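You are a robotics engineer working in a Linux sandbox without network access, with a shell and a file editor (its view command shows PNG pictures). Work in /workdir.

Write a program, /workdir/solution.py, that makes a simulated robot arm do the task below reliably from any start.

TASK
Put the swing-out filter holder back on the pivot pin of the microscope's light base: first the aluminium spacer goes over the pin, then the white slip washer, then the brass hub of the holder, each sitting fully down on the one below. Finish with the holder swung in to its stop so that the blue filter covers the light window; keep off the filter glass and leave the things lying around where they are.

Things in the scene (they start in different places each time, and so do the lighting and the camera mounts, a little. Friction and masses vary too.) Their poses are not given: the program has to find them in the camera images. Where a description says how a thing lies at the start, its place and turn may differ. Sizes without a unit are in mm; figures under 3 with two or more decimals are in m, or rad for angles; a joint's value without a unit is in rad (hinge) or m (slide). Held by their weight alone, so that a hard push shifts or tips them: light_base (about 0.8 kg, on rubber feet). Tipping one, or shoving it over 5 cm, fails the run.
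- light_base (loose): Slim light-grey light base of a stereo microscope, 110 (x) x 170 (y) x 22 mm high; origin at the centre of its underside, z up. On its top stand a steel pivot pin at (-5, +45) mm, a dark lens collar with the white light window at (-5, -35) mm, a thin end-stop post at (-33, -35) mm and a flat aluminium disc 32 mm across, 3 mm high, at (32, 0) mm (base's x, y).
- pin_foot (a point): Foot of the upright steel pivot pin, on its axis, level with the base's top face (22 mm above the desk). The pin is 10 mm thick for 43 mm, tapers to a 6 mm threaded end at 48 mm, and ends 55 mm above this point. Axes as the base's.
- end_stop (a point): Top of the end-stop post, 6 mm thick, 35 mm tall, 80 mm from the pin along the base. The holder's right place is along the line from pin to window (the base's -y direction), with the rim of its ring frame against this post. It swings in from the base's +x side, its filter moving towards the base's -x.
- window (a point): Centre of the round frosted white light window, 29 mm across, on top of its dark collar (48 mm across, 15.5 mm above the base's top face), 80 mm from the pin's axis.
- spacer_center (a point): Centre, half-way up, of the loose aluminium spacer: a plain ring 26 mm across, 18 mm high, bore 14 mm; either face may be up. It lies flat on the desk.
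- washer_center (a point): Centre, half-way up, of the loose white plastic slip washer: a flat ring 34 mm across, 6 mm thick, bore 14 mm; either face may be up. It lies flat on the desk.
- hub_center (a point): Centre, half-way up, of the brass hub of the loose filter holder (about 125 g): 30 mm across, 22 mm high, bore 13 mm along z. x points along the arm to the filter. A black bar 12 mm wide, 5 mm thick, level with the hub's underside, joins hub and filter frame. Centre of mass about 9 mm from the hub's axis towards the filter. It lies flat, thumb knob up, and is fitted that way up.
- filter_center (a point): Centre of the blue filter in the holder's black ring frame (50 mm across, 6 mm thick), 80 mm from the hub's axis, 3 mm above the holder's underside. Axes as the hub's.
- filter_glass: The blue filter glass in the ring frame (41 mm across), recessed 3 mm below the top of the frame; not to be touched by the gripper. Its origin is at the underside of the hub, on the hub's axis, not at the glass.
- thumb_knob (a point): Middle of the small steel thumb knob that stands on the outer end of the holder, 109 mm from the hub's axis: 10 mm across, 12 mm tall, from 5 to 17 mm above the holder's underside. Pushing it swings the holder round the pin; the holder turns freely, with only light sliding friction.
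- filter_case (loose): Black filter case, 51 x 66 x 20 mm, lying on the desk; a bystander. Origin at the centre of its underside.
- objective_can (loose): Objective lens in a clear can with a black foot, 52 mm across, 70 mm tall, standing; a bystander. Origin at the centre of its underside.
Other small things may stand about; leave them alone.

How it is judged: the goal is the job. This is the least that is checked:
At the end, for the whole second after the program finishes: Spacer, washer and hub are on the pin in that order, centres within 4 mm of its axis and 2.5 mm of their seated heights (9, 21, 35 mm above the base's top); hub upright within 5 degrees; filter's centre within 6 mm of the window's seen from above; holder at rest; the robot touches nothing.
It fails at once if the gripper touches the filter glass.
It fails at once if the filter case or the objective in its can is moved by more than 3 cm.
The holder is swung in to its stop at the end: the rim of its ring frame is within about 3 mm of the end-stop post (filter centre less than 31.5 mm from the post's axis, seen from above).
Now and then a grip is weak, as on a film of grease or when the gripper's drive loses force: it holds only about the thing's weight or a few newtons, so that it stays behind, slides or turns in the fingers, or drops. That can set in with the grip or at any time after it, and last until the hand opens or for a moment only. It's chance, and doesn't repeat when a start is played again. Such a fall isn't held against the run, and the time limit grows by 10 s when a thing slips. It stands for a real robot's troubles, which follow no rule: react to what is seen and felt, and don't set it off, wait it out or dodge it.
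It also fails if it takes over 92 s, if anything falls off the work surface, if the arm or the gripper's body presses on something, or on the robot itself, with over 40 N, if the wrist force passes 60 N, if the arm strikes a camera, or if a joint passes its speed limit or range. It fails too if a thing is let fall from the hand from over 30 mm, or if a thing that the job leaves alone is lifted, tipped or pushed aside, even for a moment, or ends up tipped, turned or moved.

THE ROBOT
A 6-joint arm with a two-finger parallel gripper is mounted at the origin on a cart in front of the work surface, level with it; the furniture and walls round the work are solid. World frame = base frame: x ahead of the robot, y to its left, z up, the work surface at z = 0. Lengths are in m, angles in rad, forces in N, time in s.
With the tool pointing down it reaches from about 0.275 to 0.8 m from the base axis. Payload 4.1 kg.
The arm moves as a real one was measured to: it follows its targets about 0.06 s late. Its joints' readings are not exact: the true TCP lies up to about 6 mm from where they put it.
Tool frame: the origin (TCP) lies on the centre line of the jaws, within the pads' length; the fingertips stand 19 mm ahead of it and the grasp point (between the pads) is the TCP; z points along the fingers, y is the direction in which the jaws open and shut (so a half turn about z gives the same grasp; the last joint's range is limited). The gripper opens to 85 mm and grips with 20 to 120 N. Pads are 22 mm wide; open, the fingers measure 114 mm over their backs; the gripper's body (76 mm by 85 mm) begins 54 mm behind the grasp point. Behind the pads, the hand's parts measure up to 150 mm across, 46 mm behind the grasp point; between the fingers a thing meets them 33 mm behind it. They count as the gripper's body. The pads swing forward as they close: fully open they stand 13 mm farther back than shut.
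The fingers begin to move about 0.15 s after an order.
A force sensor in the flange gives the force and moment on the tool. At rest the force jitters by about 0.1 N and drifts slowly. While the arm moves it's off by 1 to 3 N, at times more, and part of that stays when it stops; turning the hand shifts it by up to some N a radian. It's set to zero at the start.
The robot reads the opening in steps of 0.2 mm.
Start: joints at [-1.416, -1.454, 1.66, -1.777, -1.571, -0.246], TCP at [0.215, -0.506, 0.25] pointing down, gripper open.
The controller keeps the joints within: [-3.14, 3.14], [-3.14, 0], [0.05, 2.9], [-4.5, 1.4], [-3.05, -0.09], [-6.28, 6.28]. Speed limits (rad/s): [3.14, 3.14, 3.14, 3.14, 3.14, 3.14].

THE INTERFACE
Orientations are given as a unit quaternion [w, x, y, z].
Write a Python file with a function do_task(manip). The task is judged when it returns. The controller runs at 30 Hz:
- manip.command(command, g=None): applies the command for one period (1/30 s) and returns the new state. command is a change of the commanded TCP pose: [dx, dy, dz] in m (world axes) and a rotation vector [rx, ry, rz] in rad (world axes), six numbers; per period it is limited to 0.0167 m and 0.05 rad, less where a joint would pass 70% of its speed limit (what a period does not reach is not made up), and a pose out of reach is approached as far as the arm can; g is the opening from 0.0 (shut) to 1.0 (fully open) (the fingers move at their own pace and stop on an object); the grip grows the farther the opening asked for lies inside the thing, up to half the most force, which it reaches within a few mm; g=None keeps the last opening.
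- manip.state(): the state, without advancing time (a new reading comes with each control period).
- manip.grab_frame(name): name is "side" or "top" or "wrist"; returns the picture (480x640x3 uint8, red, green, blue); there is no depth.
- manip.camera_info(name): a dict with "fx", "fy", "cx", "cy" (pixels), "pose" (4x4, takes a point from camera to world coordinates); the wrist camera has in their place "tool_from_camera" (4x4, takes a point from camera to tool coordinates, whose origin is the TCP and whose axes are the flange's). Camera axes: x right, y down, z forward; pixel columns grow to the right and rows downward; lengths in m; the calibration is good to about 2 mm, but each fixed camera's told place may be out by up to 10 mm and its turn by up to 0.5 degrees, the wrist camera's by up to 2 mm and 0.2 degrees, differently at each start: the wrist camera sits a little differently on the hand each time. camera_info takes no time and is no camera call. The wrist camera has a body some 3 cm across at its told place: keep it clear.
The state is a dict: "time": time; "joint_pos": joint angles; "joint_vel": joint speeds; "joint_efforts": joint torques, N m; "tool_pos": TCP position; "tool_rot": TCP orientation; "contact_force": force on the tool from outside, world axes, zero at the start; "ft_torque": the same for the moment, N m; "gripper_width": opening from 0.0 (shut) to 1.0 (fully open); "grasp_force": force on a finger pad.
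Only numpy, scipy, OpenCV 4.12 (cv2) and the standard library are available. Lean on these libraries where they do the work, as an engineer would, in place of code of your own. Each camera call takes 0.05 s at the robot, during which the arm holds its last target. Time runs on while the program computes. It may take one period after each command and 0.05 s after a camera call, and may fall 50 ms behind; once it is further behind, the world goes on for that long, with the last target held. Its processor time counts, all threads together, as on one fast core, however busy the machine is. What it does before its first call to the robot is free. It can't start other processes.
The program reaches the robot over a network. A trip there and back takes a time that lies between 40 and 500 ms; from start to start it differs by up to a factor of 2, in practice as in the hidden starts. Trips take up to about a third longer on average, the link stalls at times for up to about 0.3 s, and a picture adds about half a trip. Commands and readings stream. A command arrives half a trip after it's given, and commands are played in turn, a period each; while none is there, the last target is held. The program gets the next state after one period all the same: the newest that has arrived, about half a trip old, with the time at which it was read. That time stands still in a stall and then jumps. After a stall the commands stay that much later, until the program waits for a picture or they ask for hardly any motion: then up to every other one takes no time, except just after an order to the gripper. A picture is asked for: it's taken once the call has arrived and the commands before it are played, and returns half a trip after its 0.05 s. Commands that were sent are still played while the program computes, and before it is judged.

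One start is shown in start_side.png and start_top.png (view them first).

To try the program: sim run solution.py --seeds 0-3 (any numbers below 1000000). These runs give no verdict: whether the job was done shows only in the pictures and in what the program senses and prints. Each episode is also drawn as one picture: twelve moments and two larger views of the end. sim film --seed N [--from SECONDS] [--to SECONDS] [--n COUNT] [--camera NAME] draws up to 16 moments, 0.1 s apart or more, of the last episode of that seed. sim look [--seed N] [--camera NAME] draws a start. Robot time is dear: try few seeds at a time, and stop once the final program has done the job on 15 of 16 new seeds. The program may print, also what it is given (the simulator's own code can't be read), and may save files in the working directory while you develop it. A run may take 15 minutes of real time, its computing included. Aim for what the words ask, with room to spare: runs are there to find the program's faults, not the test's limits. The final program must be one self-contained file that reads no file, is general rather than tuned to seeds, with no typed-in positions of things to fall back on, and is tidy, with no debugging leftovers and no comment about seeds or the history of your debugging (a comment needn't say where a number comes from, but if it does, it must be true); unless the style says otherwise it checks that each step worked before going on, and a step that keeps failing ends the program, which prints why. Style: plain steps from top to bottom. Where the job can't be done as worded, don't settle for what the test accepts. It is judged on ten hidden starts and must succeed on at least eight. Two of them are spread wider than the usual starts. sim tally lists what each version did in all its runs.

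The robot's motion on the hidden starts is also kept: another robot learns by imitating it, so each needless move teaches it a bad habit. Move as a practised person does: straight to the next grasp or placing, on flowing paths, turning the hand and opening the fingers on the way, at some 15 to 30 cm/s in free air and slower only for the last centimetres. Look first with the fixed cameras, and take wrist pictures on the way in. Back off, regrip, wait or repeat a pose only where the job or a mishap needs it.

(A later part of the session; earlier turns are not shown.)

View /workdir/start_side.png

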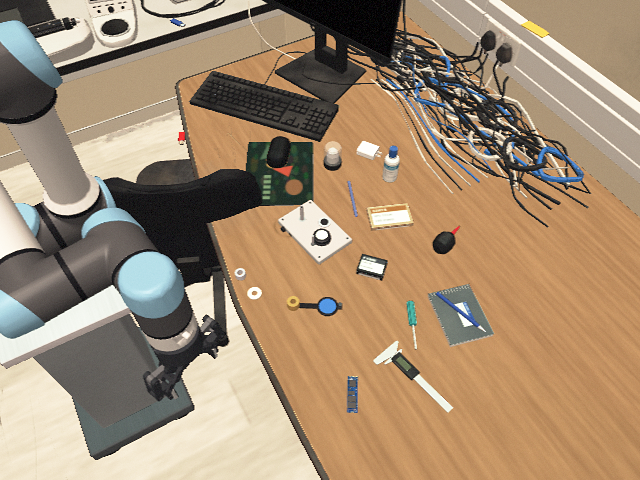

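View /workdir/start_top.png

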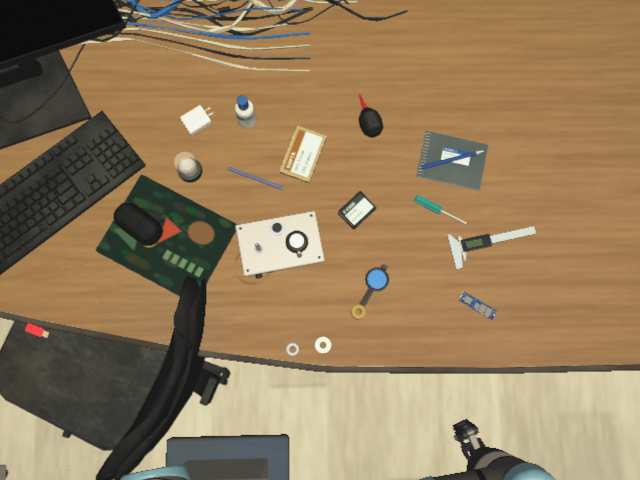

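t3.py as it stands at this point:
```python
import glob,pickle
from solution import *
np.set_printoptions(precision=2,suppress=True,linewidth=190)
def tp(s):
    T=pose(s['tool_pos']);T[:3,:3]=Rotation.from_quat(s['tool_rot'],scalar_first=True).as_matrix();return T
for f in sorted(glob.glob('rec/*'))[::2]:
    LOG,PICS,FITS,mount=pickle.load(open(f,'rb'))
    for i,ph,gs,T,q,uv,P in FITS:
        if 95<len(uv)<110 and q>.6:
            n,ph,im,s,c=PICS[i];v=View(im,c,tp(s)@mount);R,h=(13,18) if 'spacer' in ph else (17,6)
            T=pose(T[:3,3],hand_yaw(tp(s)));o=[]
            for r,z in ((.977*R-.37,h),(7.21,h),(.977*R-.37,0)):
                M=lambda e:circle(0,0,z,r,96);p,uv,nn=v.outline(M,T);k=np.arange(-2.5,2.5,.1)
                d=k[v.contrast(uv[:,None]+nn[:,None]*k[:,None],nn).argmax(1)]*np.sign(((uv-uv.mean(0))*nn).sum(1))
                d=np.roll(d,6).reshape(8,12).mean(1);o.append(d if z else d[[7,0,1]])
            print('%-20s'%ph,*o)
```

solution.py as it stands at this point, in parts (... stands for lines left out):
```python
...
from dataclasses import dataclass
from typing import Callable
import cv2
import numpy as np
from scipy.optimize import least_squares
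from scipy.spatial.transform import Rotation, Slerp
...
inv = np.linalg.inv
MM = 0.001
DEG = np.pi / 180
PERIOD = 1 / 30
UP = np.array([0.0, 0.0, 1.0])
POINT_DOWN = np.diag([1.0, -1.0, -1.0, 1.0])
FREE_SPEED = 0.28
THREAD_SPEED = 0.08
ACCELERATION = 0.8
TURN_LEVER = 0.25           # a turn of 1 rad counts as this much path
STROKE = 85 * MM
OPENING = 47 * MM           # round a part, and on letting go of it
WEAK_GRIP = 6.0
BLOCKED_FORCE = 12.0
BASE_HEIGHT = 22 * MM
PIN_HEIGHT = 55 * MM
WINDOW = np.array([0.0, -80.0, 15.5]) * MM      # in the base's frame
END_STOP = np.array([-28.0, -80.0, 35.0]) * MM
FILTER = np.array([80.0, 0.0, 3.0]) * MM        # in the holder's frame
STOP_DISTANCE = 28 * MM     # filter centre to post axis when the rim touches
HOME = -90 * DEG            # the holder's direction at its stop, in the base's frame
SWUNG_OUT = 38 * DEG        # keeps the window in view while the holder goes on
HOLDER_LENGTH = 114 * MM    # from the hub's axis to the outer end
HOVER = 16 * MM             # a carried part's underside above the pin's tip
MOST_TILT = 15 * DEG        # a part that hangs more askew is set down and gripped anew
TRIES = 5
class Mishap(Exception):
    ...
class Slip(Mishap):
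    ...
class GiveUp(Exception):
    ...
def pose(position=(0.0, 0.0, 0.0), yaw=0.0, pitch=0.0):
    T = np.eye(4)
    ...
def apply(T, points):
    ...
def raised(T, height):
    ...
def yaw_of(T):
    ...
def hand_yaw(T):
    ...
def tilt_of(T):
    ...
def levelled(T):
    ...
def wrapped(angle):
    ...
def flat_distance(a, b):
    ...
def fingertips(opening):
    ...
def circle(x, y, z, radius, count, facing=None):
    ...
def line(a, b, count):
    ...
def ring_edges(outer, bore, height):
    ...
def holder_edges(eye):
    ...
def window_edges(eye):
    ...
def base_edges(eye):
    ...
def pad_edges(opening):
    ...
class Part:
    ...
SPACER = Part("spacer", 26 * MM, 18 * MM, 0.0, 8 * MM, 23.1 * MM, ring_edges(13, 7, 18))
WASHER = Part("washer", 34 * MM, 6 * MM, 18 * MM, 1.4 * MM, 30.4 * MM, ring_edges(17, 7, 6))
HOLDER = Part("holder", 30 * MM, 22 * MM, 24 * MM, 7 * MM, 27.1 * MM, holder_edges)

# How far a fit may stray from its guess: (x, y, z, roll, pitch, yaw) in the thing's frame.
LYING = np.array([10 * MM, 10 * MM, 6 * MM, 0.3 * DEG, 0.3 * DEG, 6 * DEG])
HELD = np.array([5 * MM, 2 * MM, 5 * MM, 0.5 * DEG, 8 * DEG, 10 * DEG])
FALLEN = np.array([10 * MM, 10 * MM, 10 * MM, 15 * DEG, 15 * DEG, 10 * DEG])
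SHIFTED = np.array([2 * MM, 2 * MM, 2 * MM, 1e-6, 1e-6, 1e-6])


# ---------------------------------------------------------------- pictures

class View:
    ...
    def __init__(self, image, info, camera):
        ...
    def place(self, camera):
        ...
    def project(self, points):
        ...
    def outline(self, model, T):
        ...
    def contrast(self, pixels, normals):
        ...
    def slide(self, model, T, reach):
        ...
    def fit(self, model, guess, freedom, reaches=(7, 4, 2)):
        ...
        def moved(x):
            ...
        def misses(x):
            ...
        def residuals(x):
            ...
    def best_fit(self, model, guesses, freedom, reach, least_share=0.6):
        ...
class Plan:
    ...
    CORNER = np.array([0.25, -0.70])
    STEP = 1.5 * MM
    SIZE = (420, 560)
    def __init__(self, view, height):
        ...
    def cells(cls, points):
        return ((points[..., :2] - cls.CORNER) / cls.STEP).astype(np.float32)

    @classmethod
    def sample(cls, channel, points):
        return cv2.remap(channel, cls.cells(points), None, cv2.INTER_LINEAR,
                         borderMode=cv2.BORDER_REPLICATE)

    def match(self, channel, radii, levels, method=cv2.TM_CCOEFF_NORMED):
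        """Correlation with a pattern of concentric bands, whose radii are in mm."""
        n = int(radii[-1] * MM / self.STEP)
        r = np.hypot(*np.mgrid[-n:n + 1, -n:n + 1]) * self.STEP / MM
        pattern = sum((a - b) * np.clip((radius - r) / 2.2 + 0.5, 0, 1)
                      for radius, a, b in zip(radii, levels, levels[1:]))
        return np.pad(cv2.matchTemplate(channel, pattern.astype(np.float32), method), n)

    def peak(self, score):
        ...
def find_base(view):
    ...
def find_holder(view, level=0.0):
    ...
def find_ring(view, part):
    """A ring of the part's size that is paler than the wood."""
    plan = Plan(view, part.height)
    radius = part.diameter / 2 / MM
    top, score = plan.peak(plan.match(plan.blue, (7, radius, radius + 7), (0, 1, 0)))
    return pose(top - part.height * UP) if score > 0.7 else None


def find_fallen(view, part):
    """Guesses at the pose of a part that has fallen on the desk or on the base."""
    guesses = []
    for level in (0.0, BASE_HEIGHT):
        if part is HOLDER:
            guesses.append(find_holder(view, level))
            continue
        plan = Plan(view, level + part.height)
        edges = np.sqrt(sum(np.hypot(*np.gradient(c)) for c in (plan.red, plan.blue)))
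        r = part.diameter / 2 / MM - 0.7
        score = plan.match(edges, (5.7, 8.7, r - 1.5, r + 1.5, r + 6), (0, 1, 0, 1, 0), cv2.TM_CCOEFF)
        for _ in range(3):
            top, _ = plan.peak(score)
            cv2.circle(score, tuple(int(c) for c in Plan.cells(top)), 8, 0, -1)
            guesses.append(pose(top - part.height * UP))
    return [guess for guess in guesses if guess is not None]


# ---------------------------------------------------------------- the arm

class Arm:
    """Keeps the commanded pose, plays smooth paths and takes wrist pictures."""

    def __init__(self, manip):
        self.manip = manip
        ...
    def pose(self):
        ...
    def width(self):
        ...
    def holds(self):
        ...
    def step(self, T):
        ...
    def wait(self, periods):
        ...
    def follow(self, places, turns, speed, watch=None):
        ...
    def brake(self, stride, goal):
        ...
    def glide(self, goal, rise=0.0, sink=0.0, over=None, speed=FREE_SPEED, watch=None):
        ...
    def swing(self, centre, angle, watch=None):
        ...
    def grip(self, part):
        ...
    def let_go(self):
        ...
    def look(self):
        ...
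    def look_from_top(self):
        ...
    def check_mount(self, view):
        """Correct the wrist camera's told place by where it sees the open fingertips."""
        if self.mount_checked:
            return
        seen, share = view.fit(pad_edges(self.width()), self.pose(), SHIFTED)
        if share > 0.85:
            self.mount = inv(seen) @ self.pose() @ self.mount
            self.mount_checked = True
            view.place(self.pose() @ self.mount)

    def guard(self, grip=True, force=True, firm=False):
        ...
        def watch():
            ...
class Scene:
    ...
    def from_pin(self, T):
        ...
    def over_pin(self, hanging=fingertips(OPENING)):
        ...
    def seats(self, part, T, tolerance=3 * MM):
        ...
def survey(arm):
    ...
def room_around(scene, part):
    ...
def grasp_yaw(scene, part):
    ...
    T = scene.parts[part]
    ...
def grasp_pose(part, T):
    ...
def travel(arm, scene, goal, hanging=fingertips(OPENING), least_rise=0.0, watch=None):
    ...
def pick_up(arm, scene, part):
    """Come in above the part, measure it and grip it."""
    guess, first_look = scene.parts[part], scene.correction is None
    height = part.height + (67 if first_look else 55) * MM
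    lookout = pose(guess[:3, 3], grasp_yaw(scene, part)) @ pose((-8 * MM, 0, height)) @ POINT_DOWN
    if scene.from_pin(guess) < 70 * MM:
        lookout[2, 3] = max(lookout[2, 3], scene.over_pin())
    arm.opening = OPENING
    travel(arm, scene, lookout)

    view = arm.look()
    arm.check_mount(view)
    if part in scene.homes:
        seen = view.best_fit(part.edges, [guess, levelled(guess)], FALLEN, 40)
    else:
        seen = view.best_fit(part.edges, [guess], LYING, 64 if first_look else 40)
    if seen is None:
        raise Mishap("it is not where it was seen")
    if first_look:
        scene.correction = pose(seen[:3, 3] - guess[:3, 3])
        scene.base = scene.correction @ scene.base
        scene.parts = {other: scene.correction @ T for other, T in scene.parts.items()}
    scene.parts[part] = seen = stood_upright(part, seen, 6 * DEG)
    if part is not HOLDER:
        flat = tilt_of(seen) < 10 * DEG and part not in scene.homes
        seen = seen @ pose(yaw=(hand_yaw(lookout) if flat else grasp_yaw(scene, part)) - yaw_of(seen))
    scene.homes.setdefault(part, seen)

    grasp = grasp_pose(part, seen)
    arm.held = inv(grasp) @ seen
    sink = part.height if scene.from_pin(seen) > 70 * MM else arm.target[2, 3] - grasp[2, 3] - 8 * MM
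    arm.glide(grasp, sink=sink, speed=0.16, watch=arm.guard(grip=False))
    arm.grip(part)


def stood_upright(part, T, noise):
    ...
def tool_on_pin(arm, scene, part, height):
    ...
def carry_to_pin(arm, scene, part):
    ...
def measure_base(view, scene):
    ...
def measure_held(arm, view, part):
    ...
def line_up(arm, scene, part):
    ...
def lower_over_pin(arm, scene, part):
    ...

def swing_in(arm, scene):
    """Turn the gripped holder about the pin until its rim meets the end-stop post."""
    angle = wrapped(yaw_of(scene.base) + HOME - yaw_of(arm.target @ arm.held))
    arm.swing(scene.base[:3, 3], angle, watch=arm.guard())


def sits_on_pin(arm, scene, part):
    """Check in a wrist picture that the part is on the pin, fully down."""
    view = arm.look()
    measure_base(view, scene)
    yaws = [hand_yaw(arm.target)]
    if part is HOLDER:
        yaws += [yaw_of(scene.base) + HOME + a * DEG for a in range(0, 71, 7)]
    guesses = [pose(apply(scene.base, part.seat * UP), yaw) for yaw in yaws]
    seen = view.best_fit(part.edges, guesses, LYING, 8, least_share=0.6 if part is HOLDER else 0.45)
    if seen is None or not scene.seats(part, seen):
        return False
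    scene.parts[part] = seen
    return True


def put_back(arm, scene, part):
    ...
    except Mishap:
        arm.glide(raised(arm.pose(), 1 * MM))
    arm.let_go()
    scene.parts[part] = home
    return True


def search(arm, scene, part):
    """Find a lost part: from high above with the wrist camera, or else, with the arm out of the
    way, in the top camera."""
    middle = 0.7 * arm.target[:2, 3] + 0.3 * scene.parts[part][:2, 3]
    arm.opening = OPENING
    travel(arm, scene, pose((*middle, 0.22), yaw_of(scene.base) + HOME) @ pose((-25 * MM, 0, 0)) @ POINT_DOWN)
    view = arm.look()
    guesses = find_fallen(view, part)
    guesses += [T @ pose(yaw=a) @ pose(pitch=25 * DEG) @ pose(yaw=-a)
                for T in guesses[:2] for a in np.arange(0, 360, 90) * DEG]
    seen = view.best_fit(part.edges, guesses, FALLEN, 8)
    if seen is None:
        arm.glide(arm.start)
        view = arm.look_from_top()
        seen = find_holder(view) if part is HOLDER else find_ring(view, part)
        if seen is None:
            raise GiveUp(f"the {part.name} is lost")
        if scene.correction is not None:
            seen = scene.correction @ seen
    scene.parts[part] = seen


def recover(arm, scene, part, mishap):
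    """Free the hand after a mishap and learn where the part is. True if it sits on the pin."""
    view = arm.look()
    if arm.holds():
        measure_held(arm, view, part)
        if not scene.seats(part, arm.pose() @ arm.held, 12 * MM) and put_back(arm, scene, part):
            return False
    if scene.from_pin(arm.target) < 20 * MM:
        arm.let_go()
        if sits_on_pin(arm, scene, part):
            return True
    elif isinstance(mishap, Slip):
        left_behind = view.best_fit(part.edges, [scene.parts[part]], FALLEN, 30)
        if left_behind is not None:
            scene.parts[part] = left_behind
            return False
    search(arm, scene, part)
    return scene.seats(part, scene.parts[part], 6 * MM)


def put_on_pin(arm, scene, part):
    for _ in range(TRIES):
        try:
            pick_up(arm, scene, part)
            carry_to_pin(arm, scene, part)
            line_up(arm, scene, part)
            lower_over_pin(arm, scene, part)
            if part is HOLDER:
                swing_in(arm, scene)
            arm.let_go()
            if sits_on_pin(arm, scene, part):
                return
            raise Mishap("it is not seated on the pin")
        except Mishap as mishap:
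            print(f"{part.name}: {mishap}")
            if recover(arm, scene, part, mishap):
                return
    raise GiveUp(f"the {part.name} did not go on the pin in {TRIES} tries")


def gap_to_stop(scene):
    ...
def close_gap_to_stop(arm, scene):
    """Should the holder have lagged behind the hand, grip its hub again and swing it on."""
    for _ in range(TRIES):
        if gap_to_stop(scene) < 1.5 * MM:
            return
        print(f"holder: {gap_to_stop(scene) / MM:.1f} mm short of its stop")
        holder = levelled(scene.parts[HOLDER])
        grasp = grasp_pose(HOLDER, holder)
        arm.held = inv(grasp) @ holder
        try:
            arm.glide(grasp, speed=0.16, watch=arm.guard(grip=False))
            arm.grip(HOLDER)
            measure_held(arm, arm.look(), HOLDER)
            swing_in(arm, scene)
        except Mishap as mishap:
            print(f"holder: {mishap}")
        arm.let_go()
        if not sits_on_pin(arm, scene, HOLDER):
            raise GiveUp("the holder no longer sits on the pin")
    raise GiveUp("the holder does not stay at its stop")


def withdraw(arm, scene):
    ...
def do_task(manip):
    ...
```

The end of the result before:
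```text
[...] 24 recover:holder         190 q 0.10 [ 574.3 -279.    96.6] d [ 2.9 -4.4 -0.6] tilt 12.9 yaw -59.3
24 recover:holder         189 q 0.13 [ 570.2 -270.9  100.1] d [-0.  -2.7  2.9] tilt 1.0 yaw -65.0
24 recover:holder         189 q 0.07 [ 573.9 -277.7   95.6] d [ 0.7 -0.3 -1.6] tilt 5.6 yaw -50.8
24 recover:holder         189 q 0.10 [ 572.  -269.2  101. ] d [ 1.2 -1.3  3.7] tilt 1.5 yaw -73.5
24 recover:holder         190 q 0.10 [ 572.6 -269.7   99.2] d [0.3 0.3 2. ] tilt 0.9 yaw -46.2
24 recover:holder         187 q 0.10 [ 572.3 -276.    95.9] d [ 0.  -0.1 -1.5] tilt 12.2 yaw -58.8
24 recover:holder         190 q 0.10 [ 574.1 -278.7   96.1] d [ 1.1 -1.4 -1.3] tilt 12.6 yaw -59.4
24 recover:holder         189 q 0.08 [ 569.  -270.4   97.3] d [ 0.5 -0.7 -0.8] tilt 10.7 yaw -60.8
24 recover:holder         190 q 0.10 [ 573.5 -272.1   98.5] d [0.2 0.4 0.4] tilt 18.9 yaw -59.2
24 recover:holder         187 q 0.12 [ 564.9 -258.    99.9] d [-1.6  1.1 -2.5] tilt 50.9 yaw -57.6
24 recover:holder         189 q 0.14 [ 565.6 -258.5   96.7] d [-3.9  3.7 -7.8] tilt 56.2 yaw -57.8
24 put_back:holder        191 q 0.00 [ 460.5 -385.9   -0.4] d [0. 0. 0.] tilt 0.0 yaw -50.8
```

```bash
cd /workdir; python3 - <<'E'
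import pickle,cv2,numpy as np
L,P,F,m=pickle.load(open('rec/21587593.pkl','rb'))
I=[]
for i in (1,6,7,8,10,11,17,18,19,24,25,26):
    D=P[i][2][...,::-1].copy()
    fs=[f for f in F if f[0]==i]
    for L_ in set(len(f[5])//22 for f in fs):
        f=max([f for f in fs if len(f[5])//22==L_],key=lambda f:f[4])
        for q in f[5]: cv2.circle(D,tuple((q*16).astype(int).tolist()),10,(0,0,255),-1,cv2.LINE_AA,4)
    cv2.putText(D,'%d %s'%(i,P[i][1]),(5,470),0,.6,(0,255,0),2);I.append(D)
cv2.imwrite('m.png',np.vstack([np.hstack(I[k:k+3]) for k in range(0,len(I),3)]))
E
```

View /workdir/m.png

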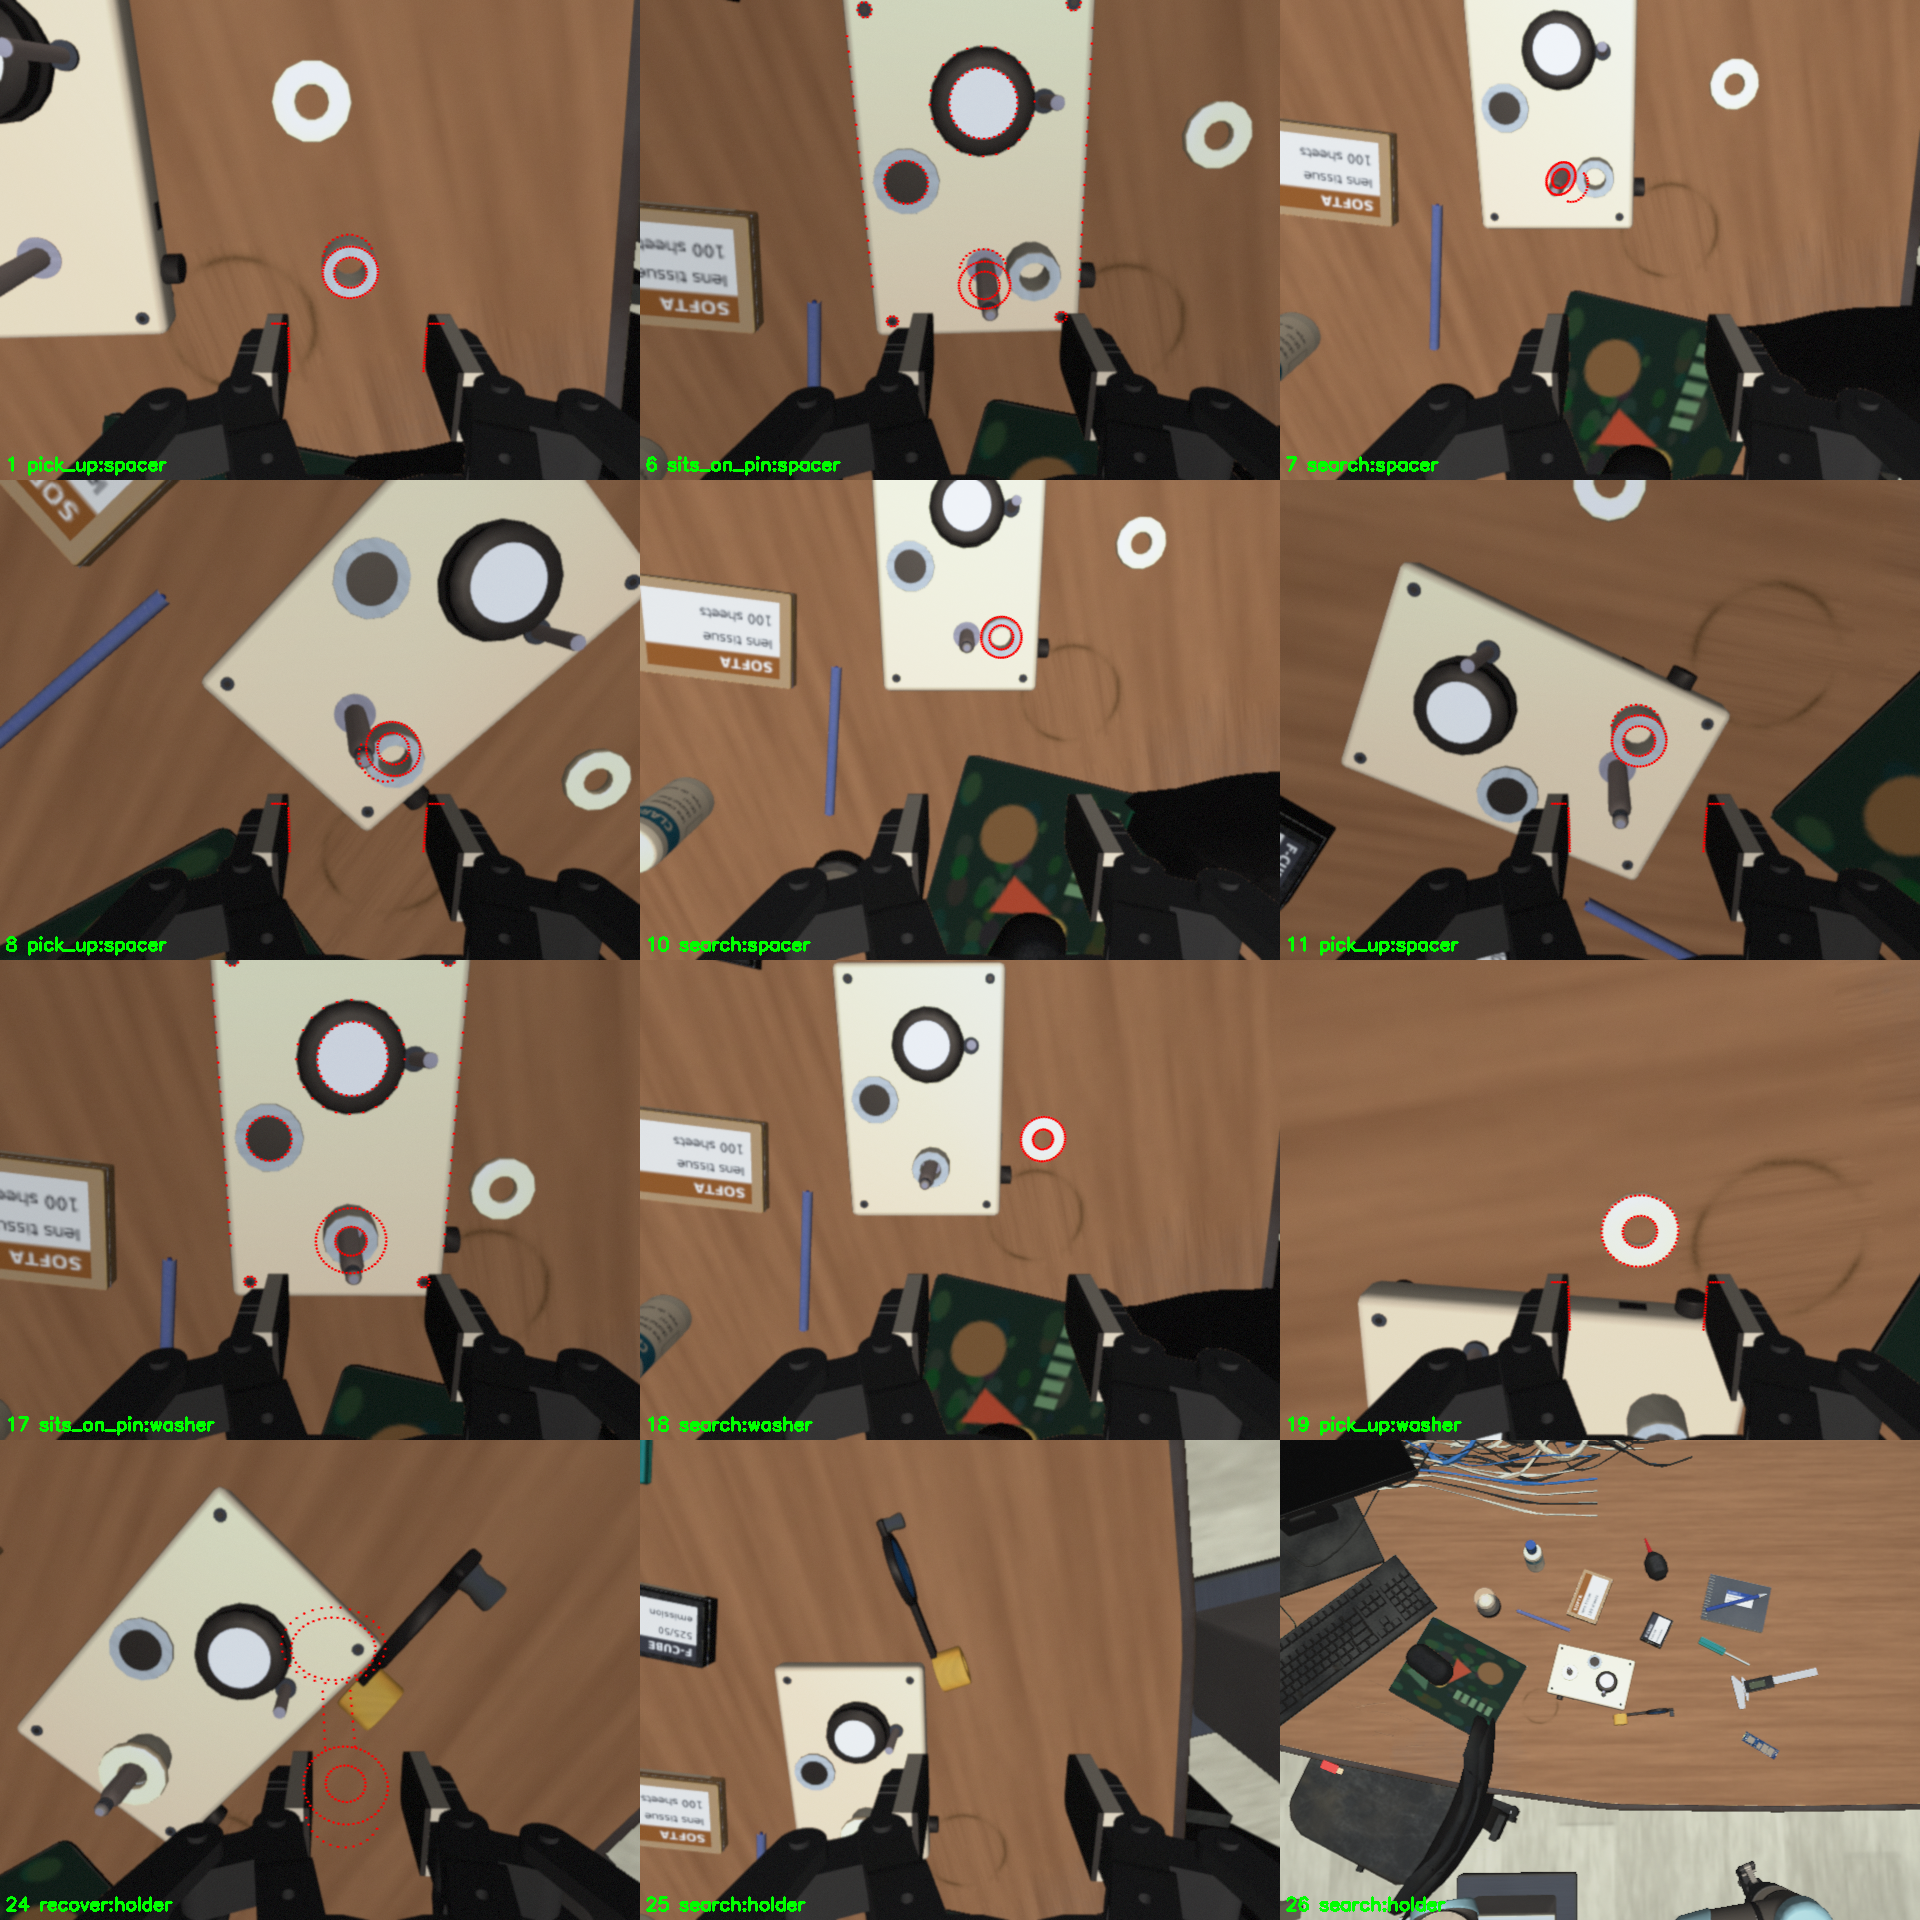

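```bash
cd /workdir; python3 - <<'E'
s=open('solution.py').read()
def rep(a,b):
    global s
    assert s.count(a)==1,(s.count(a),a); s=s.replace(a,b)
def between(a,b,new):
    global s
    i=s.index(a);j=s.index(b,i);s=s[:i]+new+s[j:]
rep('''        seen, share = view.fit(pad_edges(self.width()), self.pose(), SHIFTED)
''','''        pads = pad_edges(self.width())
        seen, share = view.fit(pads, view.slide(pads, self.pose(), 16), SHIFTED, reaches=(4, 3, 2))
''')
rep('''    def match(self, channel, radii, levels, method=cv2.TM_CCOEFF_NORMED):''','''    def match(self, channel, radii, levels):''')
rep("pattern.astype(np.float32), method), n)\n",'''pattern.astype(np.float32), cv2.TM_CCOEFF_NORMED), n)

    def circles(self, radii):
        """How well edges of either sign run along concentric circles, whose radii are in mm."""
        gradients = [np.gradient(channel) for channel in (self.red, self.blue)]
        edges = sum((gx + 1j * gy)**2 for gy, gx in gradients)
        edges /= (abs(edges) + 10)**0.85
        n = int(max(radii) * MM / self.STEP) + 2
        y, x = np.mgrid[-n:n + 1, -n:n + 1] * self.STEP / MM
        bands = sum(np.clip(1 - abs(np.hypot(x, y) - radius) / 1.5, 0, 1) for radius in radii)
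        pattern = bands * np.exp(2j * np.arctan2(y, x))
        return sum(cv2.filter2D(f(edges).astype(np.float32), -1, f(pattern)) for f in (np.real, np.imag))
''')
between("def find_fallen","# ---------------------------------------------------------------- the arm",'''def measure_fallen(view, part, guesses, reach):
    """The pose of a part that has fallen: it most likely lies flat, but may lean on something."""
    flat = view.best_fit(part.edges, [levelled(T) for T in guesses], FLAT, reach, least_share=0.8)
    if flat is not None:
        return flat
    leaning = [T @ pose(yaw=a) @ pose(pitch=20 * DEG) @ pose(yaw=-a)
               for T in guesses[:2] for a in np.arange(0, 360, 90) * DEG]
    return view.best_fit(part.edges, guesses + leaning, LEANING, reach, least_share=0.72)


def find_fallen(view, part, desk):
    """Look for a fallen part all over a wrist picture, on the desk and on the base."""
    guesses = []
    for level in (desk, desk + BASE_HEIGHT):
        if part is HOLDER:
            guesses.append((0, find_holder(view, level)))
            continue
        plan = Plan(view, level + part.height)
        score = plan.circles((7.2, part.diameter / 2 / MM - 0.7))
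        for _ in range(2):
            top, value = plan.peak(score)
            cv2.circle(score, tuple(int(c) for c in Plan.cells(top)), 5, 0, -1)
            guesses.append((-value, pose(top - part.height * UP)))
    guesses = [T for _, T in sorted(guesses, key=lambda guess: guess[0]) if T is not None]
    return measure_fallen(view, part, guesses, 6)


''')
rep("FALLEN = np.array([10 * MM, 10 * MM, 10 * MM, 15 * DEG, 15 * DEG, 10 * DEG])","""FLAT = np.array([10 * MM, 10 * MM, 1 * MM, 0.3 * DEG, 0.3 * DEG, 6 * DEG])
LEANING = np.array([10 * MM, 10 * MM, 6 * MM, 15 * DEG, 15 * DEG, 10 * DEG])""")
rep("view.best_fit(part.edges, [guess, levelled(guess)], FALLEN, 40)","measure_fallen(view, part, [guess], 40)")
rep('''        flat = tilt_of(seen) < 10 * DEG and part not in scene.homes
        seen = seen @ pose(yaw=(hand_yaw(lookout) if flat else grasp_yaw(scene, part)) - yaw_of(seen))
''','''        yaw = hand_yaw(lookout) if tilt_of(seen) < 10 * DEG else grasp_yaw(scene, part)
        seen = seen @ pose(yaw=yaw - yaw_of(seen))
''')
rep('''def sits_on_pin(arm, scene, part):
    """Check in a wrist picture that the part is on the pin, fully down."""
    view = arm.look()
''','''def sits_on_pin(arm, view, scene, part):
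    """Whether the wrist picture shows the part on the pin, fully down."""
''')
between("def search(","def put_on_pin",'''def search(arm, view, scene, part):
    """Find a lost part: in the picture at hand, else from higher up, else, with the arm out of
    the way, in the top camera."""
    desk = scene.base[2, 3] - BASE_HEIGHT
    seen = find_fallen(view, part, desk)
    if seen is None:
        middle = 0.7 * arm.target[:2, 3] + 0.3 * scene.parts[part][:2, 3]
        travel(arm, scene, pose((*middle, 0.22), yaw_of(scene.base) + HOME) @ pose((-25 * MM, 0, 0)) @ POINT_DOWN)
        seen = find_fallen(arm.look(), part, desk)
    if seen is None:
        travel(arm, scene, arm.start)
        view = arm.look_from_top()
        seen = find_holder(view) if part is HOLDER else find_ring(view, part)
        if seen is None:
            raise GiveUp(f"the {part.name} is nowhere to be seen the right way up")
        if scene.correction is not None:
            seen = scene.correction @ seen
    scene.parts[part] = seen


def recover(arm, scene, part):
    """Free the hand after a mishap and learn where the part is. True if it sits on the pin."""
    view = arm.look()
    if arm.holds():
        measure_held(arm, view, part)
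        if not scene.seats(part, arm.pose() @ arm.held, 12 * MM) and put_back(arm, scene, part):
            return False
        arm.let_go()
        view = arm.look()
    arm.opening = OPENING
    if scene.from_pin(arm.target) < 40 * MM and sits_on_pin(arm, view, scene, part):
        return True
    search(arm, view, scene, part)
    return scene.seats(part, scene.parts[part], 6 * MM)


''')
rep("            if sits_on_pin(arm, scene, part):\n                return\n","            if sits_on_pin(arm, arm.look(), scene, part):\n                return\n")
rep("recover(arm, scene, part, mishap)","recover(arm, scene, part)")
rep("sits_on_pin(arm, scene, HOLDER)","sits_on_pin(arm, arm.look(), scene, HOLDER)")
open('solution.py','w').write(s)
E
cat > t3.py <<'E'
import glob,pickle,time
from solution import *
np.set_printoptions(precision=1,suppress=True,linewidth=190)
def tp(s):
    T=pose(s['tool_pos']);T[:3,:3]=Rotation.from_quat(s['tool_rot'],scalar_first=True).as_matrix();return T
for f in sorted(glob.glob('rec/*')):
    LOG,PICS,FITS,mount=pickle.load(open(f,'rb'));o=[]
    for n,ph,im,s,c in PICS:
        if ph and ph[:4]=='pick':
            v=View(im,c,tp(s)@c['tool_from_camera']);pads=pad_edges(s['gripper_width']*STROKE)
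            seen,q=v.fit(pads,v.slide(pads,tp(s),16),SHIFTED,reaches=(4,3,2));m=inv(seen)@tp(s);o+=[m[:3,3]*1e3,round(q,2)]
    print(f,*o[:8])
    if '21587593' in f: mount=m@mount
    for i,(n,ph,im,s,c) in enumerate(PICS):
        if n=='wrist' and ph[:4] in('sear','reco'):
            v=View(im,c,tp(s)@mount)
            for p in (SPACER,WASHER,HOLDER):
                t=time.time();T=find_fallen(v,p,.001);print('  ',i,ph,p.name,None if T is None else (T[:3,3]*1e3,round(tilt_of(T)/DEG)),round(time.time()-t,2))
E
python3 t3.py
```

```text
rec/21548627.pkl [-0.1 -0.4  0.2] 1.0 [-0.  -0.4  0.2] 1.0 [-0.  -0.4  0.2] 1.0
rec/21554091.pkl [-0.3  1.5 -0.2] 1.0 [-0.3  1.5 -0.2] 1.0 [-0.3  1.5 -0.2] 1.0
rec/21554574.pkl [-1.3  0.1  0.5] 1.0 [-1.3  0.1  0.4] 1.0 [-1.3  0.1  0.5] 1.0
rec/21554714.pkl [ 0.4 -0.1 -0.6] 0.91 [ 0.3 -0.1 -0.5] 1.0 [ 0.4 -0.1 -0.5] 1.0
rec/21555953.pkl [-1.4  0.1 -2.2] 1.0 [-1.4  0.1 -2.2] 1.0 [-1.4  0.1 -2.2] 1.0 [-1.4  0.1 -2.2] 1.0
   2 search:spacer spacer (array([ 429.4, -271.3,    1.4]), 0) 0.07
   2 search:spacer washer (array([ 442. , -176.6,    2.5]), 0) 0.07
   2 search:spacer holder (array([ 522.5, -328.1,    0.9]), 1) 0.06
rec/21587593.pkl [-2.6 -0.3 -1.2] 1.0 [-2.6 -0.3 -1.2] 1.0 [-2.6 -0.3 -1.2] 1.0 [-2.6 -0.3 -1.2] 1.0
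   2 recover:spacer spacer (array([ 518.2, -146.7,    0.6]), 0) 0.08
   2 recover:spacer washer (array([ 516.5, -221.2,    1.7]), 0) 0.08
   2 recover:spacer holder None 0.02
   5 recover:spacer spacer (array([ 624. , -186.1,   22.9]), 0) 0.09
   5 recover:spacer washer (array([ 517.1, -222.8,    2.4]), 0) 0.08
   5 recover:spacer holder None 0.02
   7 search:spacer spacer (array([ 623.7, -185.9,   23.7]), 0) 0.07
   7 search:spacer washer (array([ 516.9, -222.3,    2.8]), 0) 0.08
   7 search:spacer holder None 0.02
   9 recover:spacer spacer (array([ 624.1, -186.1,   22.7]), 0) 0.09
   9 recover:spacer washer (array([ 517.6, -222.6,    2. ]), 0) 0.08
   9 recover:spacer holder None 0.02
   10 search:spacer spacer (array([ 624. , -186.3,   24.1]), 0) 0.08
   10 search:spacer washer (array([ 517.1, -222.6,    2.8]), 0) 0.08
   10 search:spacer holder None 0.02
   16 recover:washer spacer (array([ 645.7, -190.6,   22.4]), 1) 0.32
   16 recover:washer washer (array([ 563.9, -187.4,    2.1]), 0) 0.07
   16 recover:washer holder None 0.02
   18 search:washer spacer (array([ 645.3, -190.9,   23.9]), 0) 0.07
   18 search:washer washer (array([ 563.4, -187. ,    2.7]), 0) 0.07
   18 search:washer holder None 0.02
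   21 recover:washer spacer None 0.37
   21 recover:washer washer (array([ 645.9, -191. ,   41.1]), 1) 0.18
   21 recover:washer holder None 0.02
   24 recover:holder spacer None 0.39
   24 recover:holder washer (array([ 644.5, -188. ,   37.7]), 3) 0.16
   24 recover:holder holder None 0.02
   25 search:holder spacer None 0.36
   25 search:holder washer None 0.27
   25 search:holder holder None 0.02
```

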